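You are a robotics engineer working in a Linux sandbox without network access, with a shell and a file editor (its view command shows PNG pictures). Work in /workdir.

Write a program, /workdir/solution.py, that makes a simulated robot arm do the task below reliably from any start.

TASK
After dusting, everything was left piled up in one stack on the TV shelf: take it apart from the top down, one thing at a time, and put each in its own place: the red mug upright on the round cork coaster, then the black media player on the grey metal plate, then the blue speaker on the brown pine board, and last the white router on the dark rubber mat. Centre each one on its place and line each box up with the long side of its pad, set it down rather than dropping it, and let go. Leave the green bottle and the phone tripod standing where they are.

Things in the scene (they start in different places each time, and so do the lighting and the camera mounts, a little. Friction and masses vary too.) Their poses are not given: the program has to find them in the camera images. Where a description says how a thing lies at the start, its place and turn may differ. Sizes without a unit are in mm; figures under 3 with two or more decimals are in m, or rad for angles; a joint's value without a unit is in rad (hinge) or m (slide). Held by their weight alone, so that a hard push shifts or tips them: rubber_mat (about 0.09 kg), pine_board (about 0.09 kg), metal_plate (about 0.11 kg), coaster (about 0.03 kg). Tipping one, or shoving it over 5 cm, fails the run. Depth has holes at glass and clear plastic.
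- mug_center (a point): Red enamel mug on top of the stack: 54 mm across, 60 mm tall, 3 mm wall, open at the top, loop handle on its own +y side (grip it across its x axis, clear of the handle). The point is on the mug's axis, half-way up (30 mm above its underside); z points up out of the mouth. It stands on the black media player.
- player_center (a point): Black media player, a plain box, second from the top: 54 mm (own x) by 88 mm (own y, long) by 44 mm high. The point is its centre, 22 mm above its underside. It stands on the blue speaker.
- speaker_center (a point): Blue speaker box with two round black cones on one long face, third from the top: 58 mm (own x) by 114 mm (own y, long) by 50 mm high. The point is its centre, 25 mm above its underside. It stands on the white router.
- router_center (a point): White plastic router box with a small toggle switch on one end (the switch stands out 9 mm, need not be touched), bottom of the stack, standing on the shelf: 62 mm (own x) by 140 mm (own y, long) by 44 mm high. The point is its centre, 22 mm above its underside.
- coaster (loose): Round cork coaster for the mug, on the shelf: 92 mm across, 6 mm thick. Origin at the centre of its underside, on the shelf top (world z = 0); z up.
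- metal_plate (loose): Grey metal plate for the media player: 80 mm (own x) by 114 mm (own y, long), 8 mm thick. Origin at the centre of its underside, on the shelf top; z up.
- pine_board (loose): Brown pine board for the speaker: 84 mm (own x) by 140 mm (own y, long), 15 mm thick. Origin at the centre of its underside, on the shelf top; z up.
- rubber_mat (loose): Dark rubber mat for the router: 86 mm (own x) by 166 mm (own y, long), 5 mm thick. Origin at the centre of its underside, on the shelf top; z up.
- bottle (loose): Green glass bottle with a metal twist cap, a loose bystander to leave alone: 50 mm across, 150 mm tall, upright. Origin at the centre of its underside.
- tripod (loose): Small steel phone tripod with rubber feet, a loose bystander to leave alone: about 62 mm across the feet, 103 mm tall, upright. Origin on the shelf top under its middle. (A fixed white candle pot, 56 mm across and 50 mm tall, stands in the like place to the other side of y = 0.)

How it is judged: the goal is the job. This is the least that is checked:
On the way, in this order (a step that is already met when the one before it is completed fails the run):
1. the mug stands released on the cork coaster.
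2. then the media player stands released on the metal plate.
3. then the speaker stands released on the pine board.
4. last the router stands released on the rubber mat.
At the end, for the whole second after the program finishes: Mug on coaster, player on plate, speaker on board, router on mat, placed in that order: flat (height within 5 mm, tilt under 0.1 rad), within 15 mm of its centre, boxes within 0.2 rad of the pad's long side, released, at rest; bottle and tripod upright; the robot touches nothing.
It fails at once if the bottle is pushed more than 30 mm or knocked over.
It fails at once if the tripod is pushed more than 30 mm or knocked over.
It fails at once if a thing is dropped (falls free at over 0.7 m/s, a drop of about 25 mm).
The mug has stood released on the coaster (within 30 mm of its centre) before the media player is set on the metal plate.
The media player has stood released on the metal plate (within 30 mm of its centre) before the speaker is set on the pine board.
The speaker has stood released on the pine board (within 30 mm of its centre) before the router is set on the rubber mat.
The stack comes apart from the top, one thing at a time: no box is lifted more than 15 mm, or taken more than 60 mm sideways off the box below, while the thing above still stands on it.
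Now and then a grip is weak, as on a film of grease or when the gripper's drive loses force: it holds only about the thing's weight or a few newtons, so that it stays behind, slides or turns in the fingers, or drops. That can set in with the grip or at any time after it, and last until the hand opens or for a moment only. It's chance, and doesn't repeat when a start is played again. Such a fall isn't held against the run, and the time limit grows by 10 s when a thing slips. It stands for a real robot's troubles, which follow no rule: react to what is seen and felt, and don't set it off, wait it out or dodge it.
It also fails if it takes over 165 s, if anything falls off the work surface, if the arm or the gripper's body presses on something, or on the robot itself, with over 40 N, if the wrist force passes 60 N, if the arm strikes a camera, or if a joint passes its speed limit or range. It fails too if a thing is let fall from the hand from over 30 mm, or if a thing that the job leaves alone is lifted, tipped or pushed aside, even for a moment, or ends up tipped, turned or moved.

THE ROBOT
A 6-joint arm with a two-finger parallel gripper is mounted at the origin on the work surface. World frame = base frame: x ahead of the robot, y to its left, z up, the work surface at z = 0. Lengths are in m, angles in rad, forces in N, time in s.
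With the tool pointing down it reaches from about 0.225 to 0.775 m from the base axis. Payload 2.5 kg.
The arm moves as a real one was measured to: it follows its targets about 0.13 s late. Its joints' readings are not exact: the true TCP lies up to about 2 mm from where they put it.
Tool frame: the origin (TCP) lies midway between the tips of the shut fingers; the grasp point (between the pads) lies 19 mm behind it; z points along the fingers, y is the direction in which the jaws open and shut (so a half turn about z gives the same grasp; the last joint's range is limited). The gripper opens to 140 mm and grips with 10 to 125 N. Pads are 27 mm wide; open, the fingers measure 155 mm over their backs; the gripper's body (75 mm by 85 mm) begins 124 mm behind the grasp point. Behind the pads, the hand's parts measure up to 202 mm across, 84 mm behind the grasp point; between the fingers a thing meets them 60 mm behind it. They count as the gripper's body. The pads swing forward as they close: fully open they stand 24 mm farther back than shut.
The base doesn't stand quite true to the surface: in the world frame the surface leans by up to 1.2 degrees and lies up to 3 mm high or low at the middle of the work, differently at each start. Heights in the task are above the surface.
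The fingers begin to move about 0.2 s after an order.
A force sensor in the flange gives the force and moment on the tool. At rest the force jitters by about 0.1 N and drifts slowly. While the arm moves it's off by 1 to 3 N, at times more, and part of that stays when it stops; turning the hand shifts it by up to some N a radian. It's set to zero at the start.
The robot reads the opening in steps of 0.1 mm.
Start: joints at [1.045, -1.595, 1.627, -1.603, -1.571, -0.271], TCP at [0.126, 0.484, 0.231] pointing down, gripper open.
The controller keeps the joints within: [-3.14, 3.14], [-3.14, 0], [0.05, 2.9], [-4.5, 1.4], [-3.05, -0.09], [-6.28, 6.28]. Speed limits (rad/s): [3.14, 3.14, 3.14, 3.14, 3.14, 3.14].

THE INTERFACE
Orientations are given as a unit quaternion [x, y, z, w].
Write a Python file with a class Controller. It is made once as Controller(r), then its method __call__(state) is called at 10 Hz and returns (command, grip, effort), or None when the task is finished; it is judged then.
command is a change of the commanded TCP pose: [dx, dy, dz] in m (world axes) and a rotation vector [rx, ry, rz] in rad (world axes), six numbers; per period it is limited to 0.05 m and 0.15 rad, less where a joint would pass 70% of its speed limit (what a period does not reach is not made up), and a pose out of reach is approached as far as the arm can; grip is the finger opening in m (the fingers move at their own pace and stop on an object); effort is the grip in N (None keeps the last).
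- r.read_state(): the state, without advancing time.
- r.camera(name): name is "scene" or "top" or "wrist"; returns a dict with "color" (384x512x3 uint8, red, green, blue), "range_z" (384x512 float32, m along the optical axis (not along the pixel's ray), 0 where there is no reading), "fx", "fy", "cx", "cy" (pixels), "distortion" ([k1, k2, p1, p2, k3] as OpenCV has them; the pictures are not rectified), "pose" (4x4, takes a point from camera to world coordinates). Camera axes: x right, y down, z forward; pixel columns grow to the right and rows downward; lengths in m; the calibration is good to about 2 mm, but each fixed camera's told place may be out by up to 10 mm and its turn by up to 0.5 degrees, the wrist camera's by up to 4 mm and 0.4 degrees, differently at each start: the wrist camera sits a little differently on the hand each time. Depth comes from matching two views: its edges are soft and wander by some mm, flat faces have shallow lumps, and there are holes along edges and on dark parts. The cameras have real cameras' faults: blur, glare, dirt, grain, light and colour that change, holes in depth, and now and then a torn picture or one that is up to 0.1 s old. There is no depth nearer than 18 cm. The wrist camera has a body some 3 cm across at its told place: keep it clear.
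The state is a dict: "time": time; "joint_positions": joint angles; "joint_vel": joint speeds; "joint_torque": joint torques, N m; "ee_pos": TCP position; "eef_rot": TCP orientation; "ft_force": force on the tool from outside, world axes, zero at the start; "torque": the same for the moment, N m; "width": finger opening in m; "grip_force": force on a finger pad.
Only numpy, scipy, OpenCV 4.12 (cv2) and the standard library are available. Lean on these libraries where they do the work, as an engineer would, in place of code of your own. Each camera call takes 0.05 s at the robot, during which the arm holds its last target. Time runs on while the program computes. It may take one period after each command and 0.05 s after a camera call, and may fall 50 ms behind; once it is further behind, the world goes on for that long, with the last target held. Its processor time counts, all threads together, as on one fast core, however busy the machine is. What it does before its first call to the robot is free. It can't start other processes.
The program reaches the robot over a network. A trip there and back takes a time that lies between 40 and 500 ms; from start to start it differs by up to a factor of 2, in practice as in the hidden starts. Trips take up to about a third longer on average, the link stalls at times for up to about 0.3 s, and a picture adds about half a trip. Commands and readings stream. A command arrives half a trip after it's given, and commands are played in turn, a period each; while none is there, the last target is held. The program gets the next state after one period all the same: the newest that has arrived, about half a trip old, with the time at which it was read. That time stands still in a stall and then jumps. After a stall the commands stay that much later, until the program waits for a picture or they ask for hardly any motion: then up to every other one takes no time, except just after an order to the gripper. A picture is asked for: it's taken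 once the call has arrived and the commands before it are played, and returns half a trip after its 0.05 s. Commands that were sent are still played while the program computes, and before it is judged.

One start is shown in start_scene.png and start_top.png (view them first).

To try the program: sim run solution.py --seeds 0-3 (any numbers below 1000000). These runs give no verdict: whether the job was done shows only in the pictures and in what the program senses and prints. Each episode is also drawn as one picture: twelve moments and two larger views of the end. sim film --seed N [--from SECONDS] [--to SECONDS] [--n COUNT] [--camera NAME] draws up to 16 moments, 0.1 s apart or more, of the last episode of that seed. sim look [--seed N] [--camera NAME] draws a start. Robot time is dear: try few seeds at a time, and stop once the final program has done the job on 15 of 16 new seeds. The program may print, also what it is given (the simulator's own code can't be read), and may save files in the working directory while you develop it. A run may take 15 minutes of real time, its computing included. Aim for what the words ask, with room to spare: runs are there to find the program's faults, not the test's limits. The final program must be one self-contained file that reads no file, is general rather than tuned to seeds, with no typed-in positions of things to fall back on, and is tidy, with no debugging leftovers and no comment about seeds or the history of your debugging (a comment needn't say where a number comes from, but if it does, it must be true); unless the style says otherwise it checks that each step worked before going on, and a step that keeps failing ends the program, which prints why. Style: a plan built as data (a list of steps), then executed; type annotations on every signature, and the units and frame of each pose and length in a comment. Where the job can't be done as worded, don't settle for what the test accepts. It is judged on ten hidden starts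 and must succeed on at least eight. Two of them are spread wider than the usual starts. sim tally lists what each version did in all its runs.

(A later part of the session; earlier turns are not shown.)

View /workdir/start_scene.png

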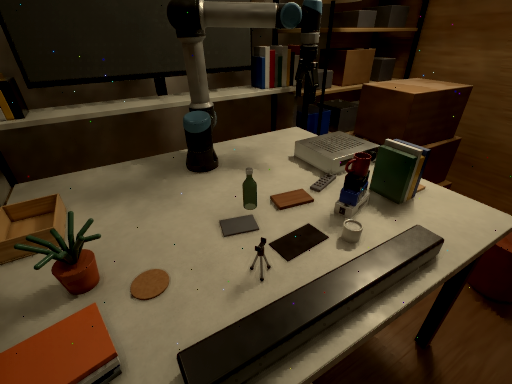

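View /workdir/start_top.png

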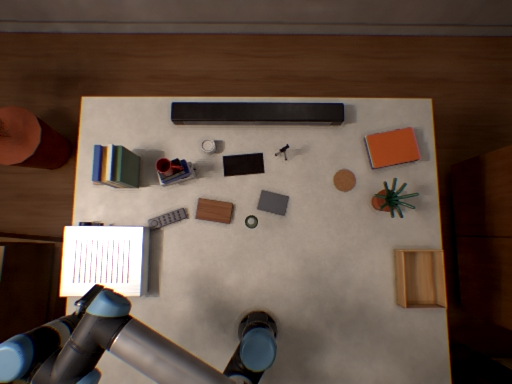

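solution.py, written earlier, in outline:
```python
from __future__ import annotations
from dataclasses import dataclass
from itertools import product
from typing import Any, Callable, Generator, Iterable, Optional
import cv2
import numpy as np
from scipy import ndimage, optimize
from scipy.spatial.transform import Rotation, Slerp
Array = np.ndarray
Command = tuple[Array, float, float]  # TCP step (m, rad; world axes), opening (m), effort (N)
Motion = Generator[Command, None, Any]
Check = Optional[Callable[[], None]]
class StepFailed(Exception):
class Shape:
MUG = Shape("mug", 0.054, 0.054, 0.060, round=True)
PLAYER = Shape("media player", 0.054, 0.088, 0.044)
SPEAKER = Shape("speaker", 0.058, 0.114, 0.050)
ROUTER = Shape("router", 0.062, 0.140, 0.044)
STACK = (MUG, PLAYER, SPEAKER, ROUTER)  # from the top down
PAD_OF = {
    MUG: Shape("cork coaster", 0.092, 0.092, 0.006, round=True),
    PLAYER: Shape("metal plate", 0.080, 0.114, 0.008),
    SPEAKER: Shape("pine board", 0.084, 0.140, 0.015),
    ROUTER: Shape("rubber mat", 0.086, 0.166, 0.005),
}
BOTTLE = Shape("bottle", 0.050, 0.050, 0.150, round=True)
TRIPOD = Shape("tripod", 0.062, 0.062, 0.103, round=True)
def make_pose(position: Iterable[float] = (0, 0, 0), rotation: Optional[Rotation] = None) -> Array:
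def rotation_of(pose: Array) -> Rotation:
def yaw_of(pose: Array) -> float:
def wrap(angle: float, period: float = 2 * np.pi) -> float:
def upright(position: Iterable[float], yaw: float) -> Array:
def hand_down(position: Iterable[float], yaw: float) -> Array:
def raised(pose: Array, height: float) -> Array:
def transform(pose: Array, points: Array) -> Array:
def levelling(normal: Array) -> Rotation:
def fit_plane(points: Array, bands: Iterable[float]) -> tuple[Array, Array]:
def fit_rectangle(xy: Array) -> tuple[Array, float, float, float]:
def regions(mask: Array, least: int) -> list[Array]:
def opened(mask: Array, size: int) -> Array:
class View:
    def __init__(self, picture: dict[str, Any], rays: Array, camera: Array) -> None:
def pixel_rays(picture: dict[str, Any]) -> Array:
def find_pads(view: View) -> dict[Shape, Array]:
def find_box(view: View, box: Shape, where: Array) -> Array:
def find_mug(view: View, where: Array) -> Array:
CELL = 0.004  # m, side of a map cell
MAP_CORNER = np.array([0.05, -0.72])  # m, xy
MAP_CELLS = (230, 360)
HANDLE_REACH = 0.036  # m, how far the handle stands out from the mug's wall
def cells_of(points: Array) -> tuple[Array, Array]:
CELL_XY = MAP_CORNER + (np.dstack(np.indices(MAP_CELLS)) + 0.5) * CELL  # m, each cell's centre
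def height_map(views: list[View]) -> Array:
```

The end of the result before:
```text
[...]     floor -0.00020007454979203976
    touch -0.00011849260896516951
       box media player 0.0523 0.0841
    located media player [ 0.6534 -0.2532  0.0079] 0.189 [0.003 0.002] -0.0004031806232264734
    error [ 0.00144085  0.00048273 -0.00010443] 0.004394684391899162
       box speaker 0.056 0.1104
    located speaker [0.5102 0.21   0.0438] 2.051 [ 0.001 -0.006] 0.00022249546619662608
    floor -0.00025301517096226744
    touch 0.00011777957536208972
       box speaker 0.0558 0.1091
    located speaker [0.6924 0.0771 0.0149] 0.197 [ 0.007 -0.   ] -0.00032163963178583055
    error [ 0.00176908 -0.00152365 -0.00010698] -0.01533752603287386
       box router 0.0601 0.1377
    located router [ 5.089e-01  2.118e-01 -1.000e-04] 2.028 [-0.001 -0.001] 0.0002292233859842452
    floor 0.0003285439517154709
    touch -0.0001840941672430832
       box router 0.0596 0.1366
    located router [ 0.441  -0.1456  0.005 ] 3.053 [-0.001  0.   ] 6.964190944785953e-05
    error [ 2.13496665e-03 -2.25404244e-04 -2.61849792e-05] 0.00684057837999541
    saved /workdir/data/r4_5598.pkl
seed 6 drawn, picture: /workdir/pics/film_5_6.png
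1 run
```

```bash
cd /workdir; cat > vr.py <<'E'
import pickle,sys
from solution import *
d=pickle.load(open(sys.argv[1],'rb')); ims=[]
for i in sys.argv[2].split(','):
    p=d['pics'][int(i)];c=p['c']; z=c['range_z']
    b=cv2.applyColorMap(np.clip((z-.17)/0.16*255,0,255).astype('u1'),cv2.COLORMAP_TURBO);b[z==0]=0
    a=c['color'][...,::-1].copy(); cv2.putText(a,f"{i} t={p['st']['time']:.1f}",(5,20),0,.6,(0,255,0),2)
    ims.append(np.hstack([a,b]))
while len(ims)%2: ims.append(ims[0]*0)
cv2.imwrite('m.png',np.vstack([np.hstack(ims[i:i+2]) for i in range(0,len(ims),2)]))
E
cat > lg.py <<'E'
import pickle,sys,numpy as np
np.set_printoptions(precision=1,suppress=True,linewidth=200)
d=pickle.load(open(sys.argv[1],'rb'))
for st,o in d['log']:
    if float(sys.argv[2])<=st['time']<=float(sys.argv[3]): print(f"{st['time']:.2f}",st['ee_pos']*1e3,st['ft_force'],st['torque']*100,f"w {st['width']*1e3:.1f} g {st['grip_force']:.1f}",o and (o[0][:3]*1e3,round(o[1],3)))
E
python3 vr.py data/r4_*.pkl 5,7,8,9,10,12,17,23; python3 lg.py data/r4_*.pkl 18 33
```

View /workdir/m.png

View /workdir/pics/film_5_6.png

```text
18.03 [510.9 208.1 213.7] [-3.3 -4.7 -0.9] [-19.9   0.4  17.8] w 51.6 g 40.4 (array([-23.8,   8.8,   0.3]), 0.0)
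18.13 [503.  210.9 214.8] [-2.  -5.8 -0.7] [-19.3  -7.2  17.4] w 51.6 g 40.4 (array([-28.1,  10.3,   0.3]), 0.0)
18.23 [486.6 217.1 215.2] [-2.7 -5.7 -1.8] [-17.7  -5.1  16.6] w 51.6 g 40.4 (array([-28.1,  10.3,   0.3]), 0.0)
18.33 [463.3 225.9 215.6] [-4.1 -6.5 -1.7] [-16.9   0.5  17.5] w 51.6 g 40.4 (array([-23.8,   8.8,   0.3]), 0.0)
18.43 [436.3 235.9 216.1] [-3.  -5.  -1.2] [-15.7   5.4  16.7] w 51.6 g 40.4 (array([-15.9,   5.9,   0.2]), 0.0)
18.53 [409.8 245.8 216.5] [-4.2 -3.5 -0.9] [-10.9  13.5  15.6] w 51.6 g 40.4 (array([-5.6,  2.1,  0.1]), 0.0)
18.63 [387.7 253.8 216.7] [-4.2 -4.9 -1.1] [-9.6 19.7 16.4] w 51.6 g 40.4 (array([-0.1,  0. , -5.2]), 0.0)
18.73 [373.5 258.9 216.8] [-3.9 -4.7 -0.5] [-8.6 23.8 16.1] w 51.6 g 40.4 (array([ -0.2,   0. , -15.1]), 0.0)
18.83 [367.6 261.  215.3] [-4.6 -4.2 -0.5] [-11.7  20.2  16. ] w 51.6 g 40.4 (array([ -0.2,   0.1, -23.1]), 0.0)
18.93 [366.3 261.5 207.9] [-4.6 -4.8  0.5] [-9.7 12.5 16.9] w 51.6 g 40.4 (array([ -0.3,   0.1, -28.3]), 0.0)
19.03 [366.1 261.7 192.3] [-4.2 -3.1  0.6] [-13.    8.2  16.4] w 51.6 g 40.4 (array([ -0.3,   0.1, -30.1]), 0.0)
19.13 [366.  261.8 169.2] [-5.2 -4.6 -0.4] [-11.7   5.8  15.6] w 51.6 g 40.4 (array([ -0.3,   0.1, -28.3]), 0.0)
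19.23 [365.8 261.9 141.6] [-5.5 -4.7 -2.1] [-12.   6.  15.] w 51.6 g 40.4 (array([ -0.2,   0.1, -23.1]), 0.0)
19.33 [365.4 262.  112.5] [-4.3 -5.1 -1.4] [-11.1   8.2  18.3] w 51.6 g 40.4 (array([ -0.2,   0. , -15.1]), 0.0)
19.43 [364.9 261.9  85.5] [-2.9 -5.5 -0.3] [-13.2   7.6  16.1] w 51.6 g 40.4 (array([-0.1,  0. , -5.2]), 0.0)
19.53 [364.3 261.9  63.9] [-4.  -4.9 -1.6] [-12.2   6.8  15.7] w 51.6 g 40.4 (array([0., 0., 0.]), 0.0)
19.63 [363.9 261.8  50.3] [-3.6 -4.  -1.5] [-12.6   8.4  16.3] w 51.6 g 40.4 (array([0., 0., 0.]), 0.0)
19.73 [363.8 261.8  44.8] [-3.5 -5.  -0.8] [-11.4   9.2  16.2] w 51.6 g 40.4 (array([0., 0., 0.]), 0.0)
19.83 [363.9 261.9  43.5] [-3.8 -4.8 -0.6] [-11.    9.1  16.3] w 51.6 g 40.4 (array([0., 0., 0.]), 0.0)
19.93 [364.  261.9  43.3] [-3.9 -4.9 -0.4] [-10.7   9.2  16.3] w 51.6 g 40.4 (array([-0. ,  0. , -2.6]), 0.0)
20.15 [364.  261.9  43.2] [-3.8 -4.2 -0.2] [-10.    8.4  16. ] w 51.6 g 40.4 (array([-0.1,  0. , -5.1]), 0.0)
20.15 [364.  261.9  43.2] [-3.8 -4.2 -0.2] [-10.    8.4  16. ] w 51.6 g 40.4 (array([-0. ,  0. , -2.6]), 0.0)
20.39 [363.9 261.9  41.1] [-4.4 -4.6 -0.7] [-12.4   9.8  16.5] w 51.6 g 40.4 (array([0., 0., 0.]), 0.0)
20.49 [364.1 262.   39.5] [-4.2 -4.2  0.4] [-12.    9.3  18.5] w 51.6 g 40.4 (array([0., 0., 0.]), 0.0)
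20.59 [363.9 261.9  36. ] [-3.5 -4.7 -0.3] [-13.9   9.8  17. ] w 51.6 g 40.4 (array([0., 0., 0.]), 0.0)
20.69 [363.8 261.9  33.7] [-3.7 -4.8 -1.3] [-14.1   8.4  15.9] w 51.6 g 40.4 (array([0., 0., 0.]), 0.0)
20.79 [363.8 261.9  33.1] [-3.8 -4.6 -1.2] [-12.6   9.4  16.1] w 51.6 g 40.4 (array([-0. ,  0. , -0.4]), 0.0)
20.89 [363.9 261.9  33. ] [-3.9 -4.9 -1. ] [-12.8   7.8  16. ] w 51.6 g 40.4 (array([-0. ,  0. , -0.4]), 0.0)
20.99 [363.9 261.9  32.9] [-3.7 -4.6 -0.8] [-12.9   8.9  16.4] w 51.6 g 40.4 (array([-0. ,  0. , -0.4]), 0.0)
21.09 [363.9 261.9  32.6] [-3.6 -4.8 -0.8] [-14.3   8.8  16.9] w 51.6 g 40.4 (array([-0. ,  0. , -0.4]), 0.0)
21.19 [363.9 261.9  32.2] [-3.6 -4.9 -1.2] [-14.8   8.5  16.4] w 51.6 g 40.4 (array([-0. ,  0. , -0.4]), 0.0)
21.29 [363.9 261.9  31.8] [-3.5 -4.7 -1.3] [-12.8   8.   16. ] w 51.6 g 40.4 (array([-0. ,  0. , -0.4]), 0.0)
21.39 [363.9 261.9  31.4] [-3.4 -4.6 -0.7] [-13.5   7.9  16. ] w 51.6 g 40.4 (array([-0. ,  0. , -0.4]), 0.0)
21.49 [363.9 261.9  31. ] [-3.7 -4.9 -1. ] [-12.6   9.2  17.2] w 51.6 g 40.4 (array([-0. ,  0. , -0.4]), 0.0)
21.59 [363.9 261.9  30.6] [-3.9 -4.7 -0.7] [-12.1   8.8  16.1] w 51.6 g 40.4 (array([-0. ,  0. , -0.4]), 0.0)
21.69 [363.9 261.9  30.2] [-3.7 -4.7 -0.5] [-12.6   7.8  15.9] w 51.6 g 40.4 (array([-0. ,  0. , -0.4]), 0.0)
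21.79 [363.9 261.9  29.8] [-3.3 -5.  -0.6] [-12.6   8.7  16.3] w 51.6 g 40.4 (array([-0. ,  0. , -0.4]), 0.0)
21.89 [363.8 261.9  29.4] [-3.7 -4.9 -0.7] [-13.1   8.1  16.3] w 51.6 g 40.4 (array([-0. ,  0. , -0.4]), 0.0)
21.99 [363.8 261.9  29. ] [-3.7 -4.3 -1.1] [-13.7   7.8  16. ] w 51.6 g 40.4 (array([-0. ,  0. , -0.4]), 0.0)
22.09 [363.8 261.9  28.6] [-4.2 -4.7 -1. ] [-12.3   8.4  16. ] w 51.6 g 40.4 (array([-0. ,  0. , -0.4]), 0.0)
22.19 [363.8 261.9  28.2] [-4.1 -4.4 -0.4] [-11.5   8.9  16.5] w 51.6 g 40.4 (array([-0. ,  0. , -0.4]), 0.0)
22.29 [363.9 262.   27.9] [-5.2 -5.   5.1] [-24.   58.4  19. ] w 51.7 g 40.9 (array([0., 0., 0.]), 0.0)
22.39 [364.2 262.1  27.8] [-6.7 -6.  11.3] [-37.3 113.   20.2] w 51.7 g 41.5 (array([0., 0., 0.]), 0.0)
22.49 [364.4 262.2  27.8] [-7.2 -5.9 14.9] [-45.  141.8  20.6] w 51.7 g 41.8 (array([0., 0., 0.]), 0.0)
22.59 [364.4 262.2  27.8] [-7.5 -5.9 15.2] [-45.9 145.6  20.4] w 51.7 g 41.8 (array([0., 0., 0.]), 0.0)
22.69 [364.4 262.2  27.8] [-7.3 -5.9 15.2] [-47.1 148.4  20.9] w 51.7 g 41.9 (array([0., 0., 0.]), 0.0)
22.79 [364.4 262.2  27.8] [-7.9 -6.  15.2] [-47.8 148.9  20.1] w 51.7 g 41.9 (array([0., 0., 0.]), 0.0)
22.89 [364.4 262.2  27.8] [-7.7 -6.3 15.2] [-47.9 150.1  19.8] w 51.7 g 41.9 (array([0., 0., 0.]), 0.0)
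22.99 [364.4 262.2  27.8] [-7.4 -6.  15.2] [-47.8 149.1  20.6] w 51.7 g 41.9 (array([0., 0., 0.]), 0.0)
23.09 [364.4 262.2  27.8] [-7.6 -6.3 15.2] [-47.1 148.9  20.6] w 51.7 g 41.9 (array([0., 0., 0.]), 0.078)
23.19 [364.4 262.2  27.8] [-7.5 -6.3 15.3] [-47.9 149.2  19.6] w 51.7 g 41.9 (array([0., 0., 0.]), 0.078)
23.29 [364.4 262.2  27.8] [-7.4 -6.  15.1] [-47.  148.9  20.4] w 51.7 g 41.9 (array([0., 0., 0.]), 0.078)
23.39 [364.4 262.2  27.7] [-5.2 -4.3  0.3] [-11.7  24.3  17.8] w 53.9 g 0.0 (array([0., 0., 0.]), 0.078)
23.49 [363.9 262.   27.1] [-4.1 -4.7  0.3] [-14.8   9.6  17.2] w 76.7 g 0.0 (array([ 0.1, -0. ,  5.6]), 0.078)
23.59 [363.9 262.   27.1] [-4.  -4.5  0.6] [-13.8  10.1  18. ] w 77.9 g 0.0 (array([ 0.2, -0. , 16.3]), 0.078)
23.69 [363.8 261.9  28.5] [-4.4 -5.3 -0.3] [-15.3   9.6  17.5] w 77.9 g 0.0 (array([ 0.3, -0.1, 25.4]), 0.078)
23.79 [363.7 261.8  35.6] [-3.9 -4.1 -0.7] [-13.9   9.2  16.8] w 77.9 g 0.0 (array([ 0.3, -0.1, 32. ]), 0.078)
23.89 [364.1 261.8  51.7] [-4.5 -4.6 -0.7] [-17.3   8.   16.6] w 77.9 g 0.0 (array([ 0.4, -0.1, 35.5]), 0.078)
23.99 [364.7 261.9  76.5] [-3.3 -4.2 -1.5] [-13.8   7.9  16.9] w 77.9 g 0.0 (array([ 0.4, -0.1, 35.5]), 0.078)
24.09 [365.5 262.  107.6] [-2.5 -5.7 -1.1] [-16.1   6.8  16.7] w 77.9 g 0.0 (array([ 0.3, -0.1, 32. ]), 0.078)
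24.19 [366.1 262.  142.2] [-3.9 -4.9  0.1] [-15.6   6.6  15.8] w 77.9 g 0.0 (array([ 0.3, -0.1, 25.4]), 0.078)
24.29 [366.5 262.  176.7] [-2.9 -5.1  0.3] [-15.7   6.6  15.2] w 77.9 g 0.0 (array([ 0.2, -0. , 16.3]), 0.078)
24.39 [366.7 261.9 207.8] [-2.7 -4.6  1.2] [-15.5   7.9  16.5] w 77.9 g 0.0 (array([ 0.1, -0. ,  5.6]), 0.078)
24.49 [366.7 261.7 232.5] [-3.6 -4.6  0.6] [-15.1   7.5  14.6] w 77.9 g 0.0 (array([ 2.6,  3. , -2. ]), 0.14)
24.59 [366.7 261.6 248.2] [-3.  -4.9  1.4] [-16.1   9.6  15. ] w 77.9 g 0.0 (array([ 7.2,  8.2, -5.5]), 0.14)
24.69 [367.2 262.3 254.4] [-4.5 -5.2  0.9] [-19.1  13.   16.8] w 77.9 g 0.0 (array([ 9.9, 11.2, -7.6]), 0.14)
24.79 [370.4 266.  253.5] [-5.7 -5.6  0.9] [-21.7  17.1  17.6] w 80.3 g 0.0 (array([ 9.9, 11.2, -7.6]), 0.14)
24.89 [377.3 273.8 248.7] [-3.6 -5.2  0.8] [-20.6  13.8  16.6] w 104.6 g 0.0 (array([ 7.2,  8.2, -5.5]), 0.14)
24.99 [386.4 284.1 241.7] [-3.2 -5.8  0.5] [-15.2  11.5  17.1] w 129.5 g 0.0 (array([ 2.6,  3. , -2. ]), 0.14)
25.09 [395.3 294.4 234.6] [-2.4 -3.5  0.1] [-11.    5.8  16.2] w 139.9 g 0.0 (array([0., 0., 0.]), 0.14)
25.19 [401.8 301.8 229.4] [-2.7 -3.9  1. ] [-6.2  2.8 16.8] w 140.1 g 0.0 (array([0., 0., 0.]), 0.14)
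25.29 [404.7 305.3 227. ] [-3.6 -4.   0.6] [-6.3  5.1 17. ] w 140.1 g 0.0 (array([0., 0., 0.]), 0.14)
25.39 [405.5 306.2 226.5] [-3.4 -4.4  0.4] [-11.1   7.6  16.2] w 140.1 g 0.0 (array([ 0. , -0. ,  4.4]), 0.14)
25.66 [405.7 306.4 226.5] [-3.8 -4.6  0.6] [-13.2   8.   16.3] w 140.1 g 0.0 (array([ 0.1, -0. , 10.6]), 0.14)
25.76 [405.7 306.4 228. ] [-3.6 -4.8 -0.2] [-14.5   8.5  16.4] w 140.1 g 0.0 (array([ 0.1, -0. , 10.6]), 0.14)
25.86 [405.7 306.3 233.9] [-3.2 -4.5 -0.9] [-14.5   7.7  17.1] w 140.1 g 0.0 (array([ 0. , -0. ,  4.4]), 0.14)
25.96 [405.9 306.3 243.5] [-3.6 -5.1  0.4] [-13.3   9.7  17.8] w 140.1 g 0.0 (array([ 4.9, -2.7, -1.2]), 0.14)
26.06 [406.1 306.4 251.8] [-4.1 -4.1  0.8] [-14.2  11.4  16.3] w 140.1 g 0.0 (array([13.8, -7.7, -3.4]), 0.14)
26.16 [408.  305.4 255.1] [-4.5 -4.8  0. ] [-10.3  18.2  16.2] w 140.1 g 0.0 (array([ 20.7, -11.6,  -5.1]), 0.14)
26.26 [415.3 301.4 254.2] [-3.3 -5.5  0.7] [-11.1  13.6  16.6] w 140.1 g 0.0 (array([ 24.4, -13.7,  -6. ]), 0.14)
26.36 [428.9 293.9 251.1] [-4.7 -4.  -1.7] [-8.1 19.8 16.4] w 140.1 g 0.0 (array([ 24.4, -13.7,  -6. ]), 0.14)
26.46 [449.  282.8 246.2] [-5.  -4.1 -0.3] [-8.  16.3 17.6] w 140.1 g 0.0 (array([ 20.7, -11.6,  -5.1]), 0.14)
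26.56 [472.4 269.8 240.4] [-4.1 -4.6 -0.1] [-12.1  11.2  17.6] w 140.1 g 0.0 (array([13.8, -7.7, -3.4]), 0.14)
26.66 [495.5 256.8 234.6] [-3.8 -4.7 -0.9] [-17.5   5.2  17. ] w 140.1 g 0.0 (array([ 4.9, -2.7, -1.2]), 0.14)
26.76 [514.7 245.8 229.7] [-2.8 -4.3  1.2] [-19.    0.9  17.4] w 140.1 g 0.0 (array([0., 0., 0.]), 0.14)
26.86 [527.  238.6 226.4] [-3.6 -5.4  0.1] [-19.4  -1.7  17.9] w 140.1 g 0.0 (array([0., 0., 0.]), 0.14)
26.96 [532.2 235.7 225.2] [-2.9 -4.7 -0.1] [-18.6   0.9  17.3] w 140.1 g 0.0 (array([0., 0., 0.]), 0.14)
27.06 [533.4 235.  225. ] [-4.  -5.   0.1] [-16.9   8.5  18.3] w 140.1 g 0.0 (array([-2.2, -2.8,  0. ]), 0.078)
27.32 [533.7 234.9 225. ] [-4.1 -5.   0.3] [-14.9   8.9  17.2] w 140.1 g 0.0 (array([-5.7, -7.2,  0. ]), 0.078)
27.42 [533.  234.1 225. ] [-3.9 -3.9 -0.1] [-10.3   7.5  17.5] w 140.1 g 0.0 (array([-7., -9.,  0.]), 0.078)
27.52 [530.2 230.4 225. ] [-3.8 -3.7 -0.7] [-7.1  2.9 15.6] w 135.9 g 0.0 (array([-5.7, -7.2,  0. ]), 0.078)
27.62 [524.8 223.5 225. ] [-3.1 -4.8 -1.1] [-9.6  4.5 14.5] w 111.5 g 0.0 (array([-2.2, -2.8,  0. ]), 0.078)
27.72 [518.6 215.5 225.1] [-4.7 -4.3 -0.7] [-14.3  10.9  14.9] w 86.4 g 0.0 (array([-0. ,  0. , -2.4]), 0.078)
27.82 [513.8 209.5 225.3] [-4.3 -3.9  0.2] [-16.7  14.7  14. ] w 78.1 g 0.0 (array([-0.1,  0. , -7.1]), 0.078)
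27.92 [511.7 206.8 224.6] [-4.2 -4.4  0.2] [-14.8  13.2  12.4] w 77.9 g 0.0 (array([ -0.1,   0. , -11.2]), 0.078)
28.02 [511.2 206.1 221.1] [-3.6 -3.8  0.9] [-10.4  10.1  12.7] w 77.9 g 0.0 (array([ -0.1,   0. , -14.4]), 0.078)
28.12 [511.1 206.  213.6] [-5.  -3.   1.1] [-11.9   9.9  12.3] w 77.9 g 0.0 (array([ -0.2,   0. , -16.5]), 0.078)
28.22 [511.  206.  202.3] [-3.5 -3.4  0.5] [-11.1   8.5  12.2] w 77.9 g 0.0 (array([ -0.2,   0. , -17.1]), 0.078)
28.32 [510.8 206.1 187.9] [-2.9 -4.5  0.7] [-8.7  9.2 12.7] w 77.9 g 0.0 (array([ -0.2,   0. , -16.5]), 0.078)
28.42 [510.7 206.1 171.7] [-4.  -3.3  1.2] [-12.4   9.8  13. ] w 77.9 g 0.0 (array([ -0.1,   0. , -14.4]), 0.078)
28.52 [510.5 206.1 155. ] [-4.8 -4.5  0.7] [-11.3   9.9  13.2] w 77.9 g 0.0 (array([ -0.1,   0. , -11.2]), 0.078)
28.62 [510.3 206.2 139. ] [-3.6 -4.1 -1. ] [-12.3   8.4  10.7] w 77.9 g 0.0 (array([-0.1,  0. , -7.1]), 0.078)
28.72 [510.  206.2 125.2] [-4.8 -3.5 -1.5] [-13.5  10.7  13.4] w 77.9 g 0.0 (array([-0. ,  0. , -2.4]), 0.078)
28.82 [509.8 206.2 114.5] [-3.9 -3.5  0.4] [-11.5   9.3  12.9] w 77.9 g 0.0 (array([0., 0., 0.]), 0.078)
28.92 [509.7 206.2 108. ] [-4.7 -3.4 -0.9] [-11.8  11.2  14.5] w 77.9 g 0.0 (array([0., 0., 0.]), 0.078)
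29.02 [509.7 206.2 105.4] [-4.5 -3.6  0.1] [-11.6   9.3  12.7] w 77.9 g 0.0 (array([0., 0., 0.]), 0.078)
29.12 [509.7 206.2 104.8] [-4.5 -3.8  0.2] [-11.5  10.6  13.1] w 77.9 g 0.0 (array([0., 0., 0.]), 0.0)
29.22 [509.8 206.2 104.7] [-4.2 -4.   0.2] [-12.5   9.7  12.8] w 77.9 g 0.0 (array([0., 0., 0.]), 0.0)
29.32 [509.8 206.2 104.7] [-4.2 -4.   0.4] [-12.3  10.8  12.6] w 77.9 g 0.0 (array([0., 0., 0.]), 0.0)
29.42 [509.8 206.2 104.7] [-4.5 -4.2  0.1] [-11.9   9.8  13.2] w 73.9 g 0.0 (array([0., 0., 0.]), 0.0)
29.52 [509.9 206.3 104.9] [-1.4 -4.7  1.5] [-21.2 -84.1  13. ] w 52.7 g 41.7 (array([0., 0., 0.]), 0.0)
29.62 [509.9 206.3 104.9] [-4.3 -3.5  2.6] [-0.4 12.9 11.6] w 52.7 g 42.2 (array([ 0.1, -0. ,  5. ]), 0.0)
29.88 [509.9 206.3 104.9] [-4.  -3.3  2.5] [ 2.4  4.8 11.5] w 52.7 g 42.2 (array([ 0.1, -0. , 10. ]), 0.0)
29.98 [509.5 206.2 106.2] [-4.  -3.4 -3.1] [-9.9 10.2 13.4] w 52.7 g 41.6 (array([ 0.1, -0. ,  5. ]), 0.0)
30.07 [509.5 206.1 112.1] [-5.  -3.6 -4.5] [-14.1  12.2  13.1] w 52.7 g 41.6 (array([0., 0., 0.]), 0.0)
30.18 [509.8 206.2 119.6] [-4.8 -3.6 -3.3] [-11.4  10.4  13.5] w 52.7 g 41.6 (array([0., 0., 0.]), 0.0)
30.27 [509.9 206.2 123.5] [-4.3 -4.1 -2. ] [-14.2   9.7  12. ] w 52.7 g 41.6 (array([0., 0., 0.]), 0.0)
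30.38 [509.8 206.2 124.3] [-4.6 -4.6 -3.4] [-15.   10.2  12.6] w 52.7 g 41.6 (array([ 0. , -0. ,  4.5]), 0.0)
30.63 [509.8 206.2 124.4] [-4.5 -4.4 -3.1] [-13.7   7.7  12.4] w 52.7 g 41.6 (array([ 0.1, -0. , 12.6]), 0.0)
30.73 [509.7 206.1 126. ] [-4.  -3.6 -3.7] [-13.1   9.5  12.4] w 52.7 g 41.6 (array([ 0.2, -0. , 18.1]), 0.0)
30.83 [509.6 206.1 131.9] [-4.  -3.2 -4.4] [-10.2   8.8  11.8] w 52.7 g 41.6 (array([ 0.2, -0. , 20.1]), 0.0)
30.84 [509.7 206.1 132.7] [-3.6 -3.7 -4.7] [-12.4   7.4  12.2] w 52.7 g 41.6 (array([ 0.2, -0. , 18.1]), 0.0)
31.03 [510.5 206.2 156.3] [-3.9 -3.8 -2.4] [-9.2  4.  13.1] w 52.7 g 41.6 (array([ 0.1, -0. , 12.6]), 0.0)
31.13 [510.1 206.  167.1] [-4.7 -5.  -5.2] [-14.4  13.7  15.1] w 52.7 g 41.6 (array([ 0. , -0. ,  4.5]), 0.0)
31.23 [510.6 206.  184.4] [-4.1 -3.8 -3.3] [-13.6  10.8  12.5] w 52.7 g 41.6 (array([ 0.9, -2.8, -0. ]), 0.0)
31.33 [510.9 206.  200.2] [-5.1 -3.  -2.2] [-10.8  11.2  13.7] w 52.7 g 41.6 (array([ 2.6, -8.4, -0. ]), 0.0)
31.43 [511.  206.  210.2] [-4.7 -3.7 -2.4] [-8.8 13.4 12.9] w 52.7 g 41.6 (array([  4.3, -13.8,  -0.1]), 0.0)
31.53 [511.3 204.8 214. ] [-5.5 -4.  -2.6] [-1.4 15.2 14.6] w 52.7 g 41.6 (array([  5.9, -18.9,  -0.1]), 0.0)
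31.63 [512.6 200.  214.7] [-5.6 -3.  -3.1] [ 3.3 15.9 13. ] w 52.7 g 41.6 (array([  7.3, -23.4,  -0.1]), 0.0)
31.73 [515.7 190.1 214.8] [-6.  -2.2 -2.5] [ 4.9 16.  14.9] w 52.7 g 41.6 (array([  8.5, -27.4,  -0.2]), 0.0)
31.83 [520.5 175.1 214.7] [-4.9 -3.4 -3.2] [ 3.  14.1 13.6] w 52.7 g 41.6 (array([  9.6, -30.8,  -0.2]), 0.0)
31.93 [526.8 155.2 214.7] [-6.5 -2.7 -3.5] [ 0.5 13.  14.7] w 52.7 g 41.6 (array([ 10.4, -33.4,  -0.2]), 0.0)
32.03 [534.5 130.9 214.5] [-3.7 -2.9 -2.9] [-2.7 13.7 15.3] w 52.7 g 41.6 (array([ 10.9, -35.1,  -0.2]), 0.0)
32.13 [543.4 102.8 214.4] [-3.3 -3.  -2.5] [-5.3 12.2 15.4] w 52.7 g 41.6 (array([ 11.2, -36. ,  -0.2]), 0.0)
32.23 [553.2  71.6 214.2] [-3.6 -4.6 -2.9] [-8.5  9.7 15.5] w 52.7 g 41.6 (array([ 11.2, -36. ,  -0.2]), 0.0)
32.33 [563.8  38.  214.1] [-4.3 -6.2 -0.4] [-10.5  11.   17.6] w 52.7 g 41.6 (array([ 10.9, -35.1,  -0.2]), 0.0)
32.43 [574.8   2.9 213.9] [-4.8 -5.  -1.7] [-14.1   8.6  16.5] w 52.7 g 41.6 (array([ 10.4, -33.4,  -0.2]), 0.0)
32.53 [586.  -32.9 213.7] [-2.7 -5.5 -3.2] [-17.    6.5  18.4] w 52.7 g 41.6 (array([  9.6, -30.8,  -0.2]), 0.0)
32.63 [597.  -68.4 213.6] [-1.9 -3.3 -2.3] [-19.4   5.9  19.9] w 52.7 g 41.6 (array([  8.5, -27.4,  -0.2]), 0.0)
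32.73 [ 607.7 -103.   213.4] [-3.9 -4.2 -4.4] [-20.4   2.4  18.4] w 52.7 g 41.6 (array([  7.3, -23.4,  -0.1]), 0.0)
32.83 [ 617.7 -135.6  213.2] [-2.8 -3.1 -2.4] [-23.    4.6  20.3] w 52.7 g 41.6 (array([  5.9, -18.9,  -0.1]), 0.0)
32.93 [ 626.9 -165.4  213. ] [-1.7 -4.  -4. ] [-28.4  -1.4  19.8] w 52.7 g 41.6 (array([  4.3, -13.8,  -0.1]), 0.0)
```

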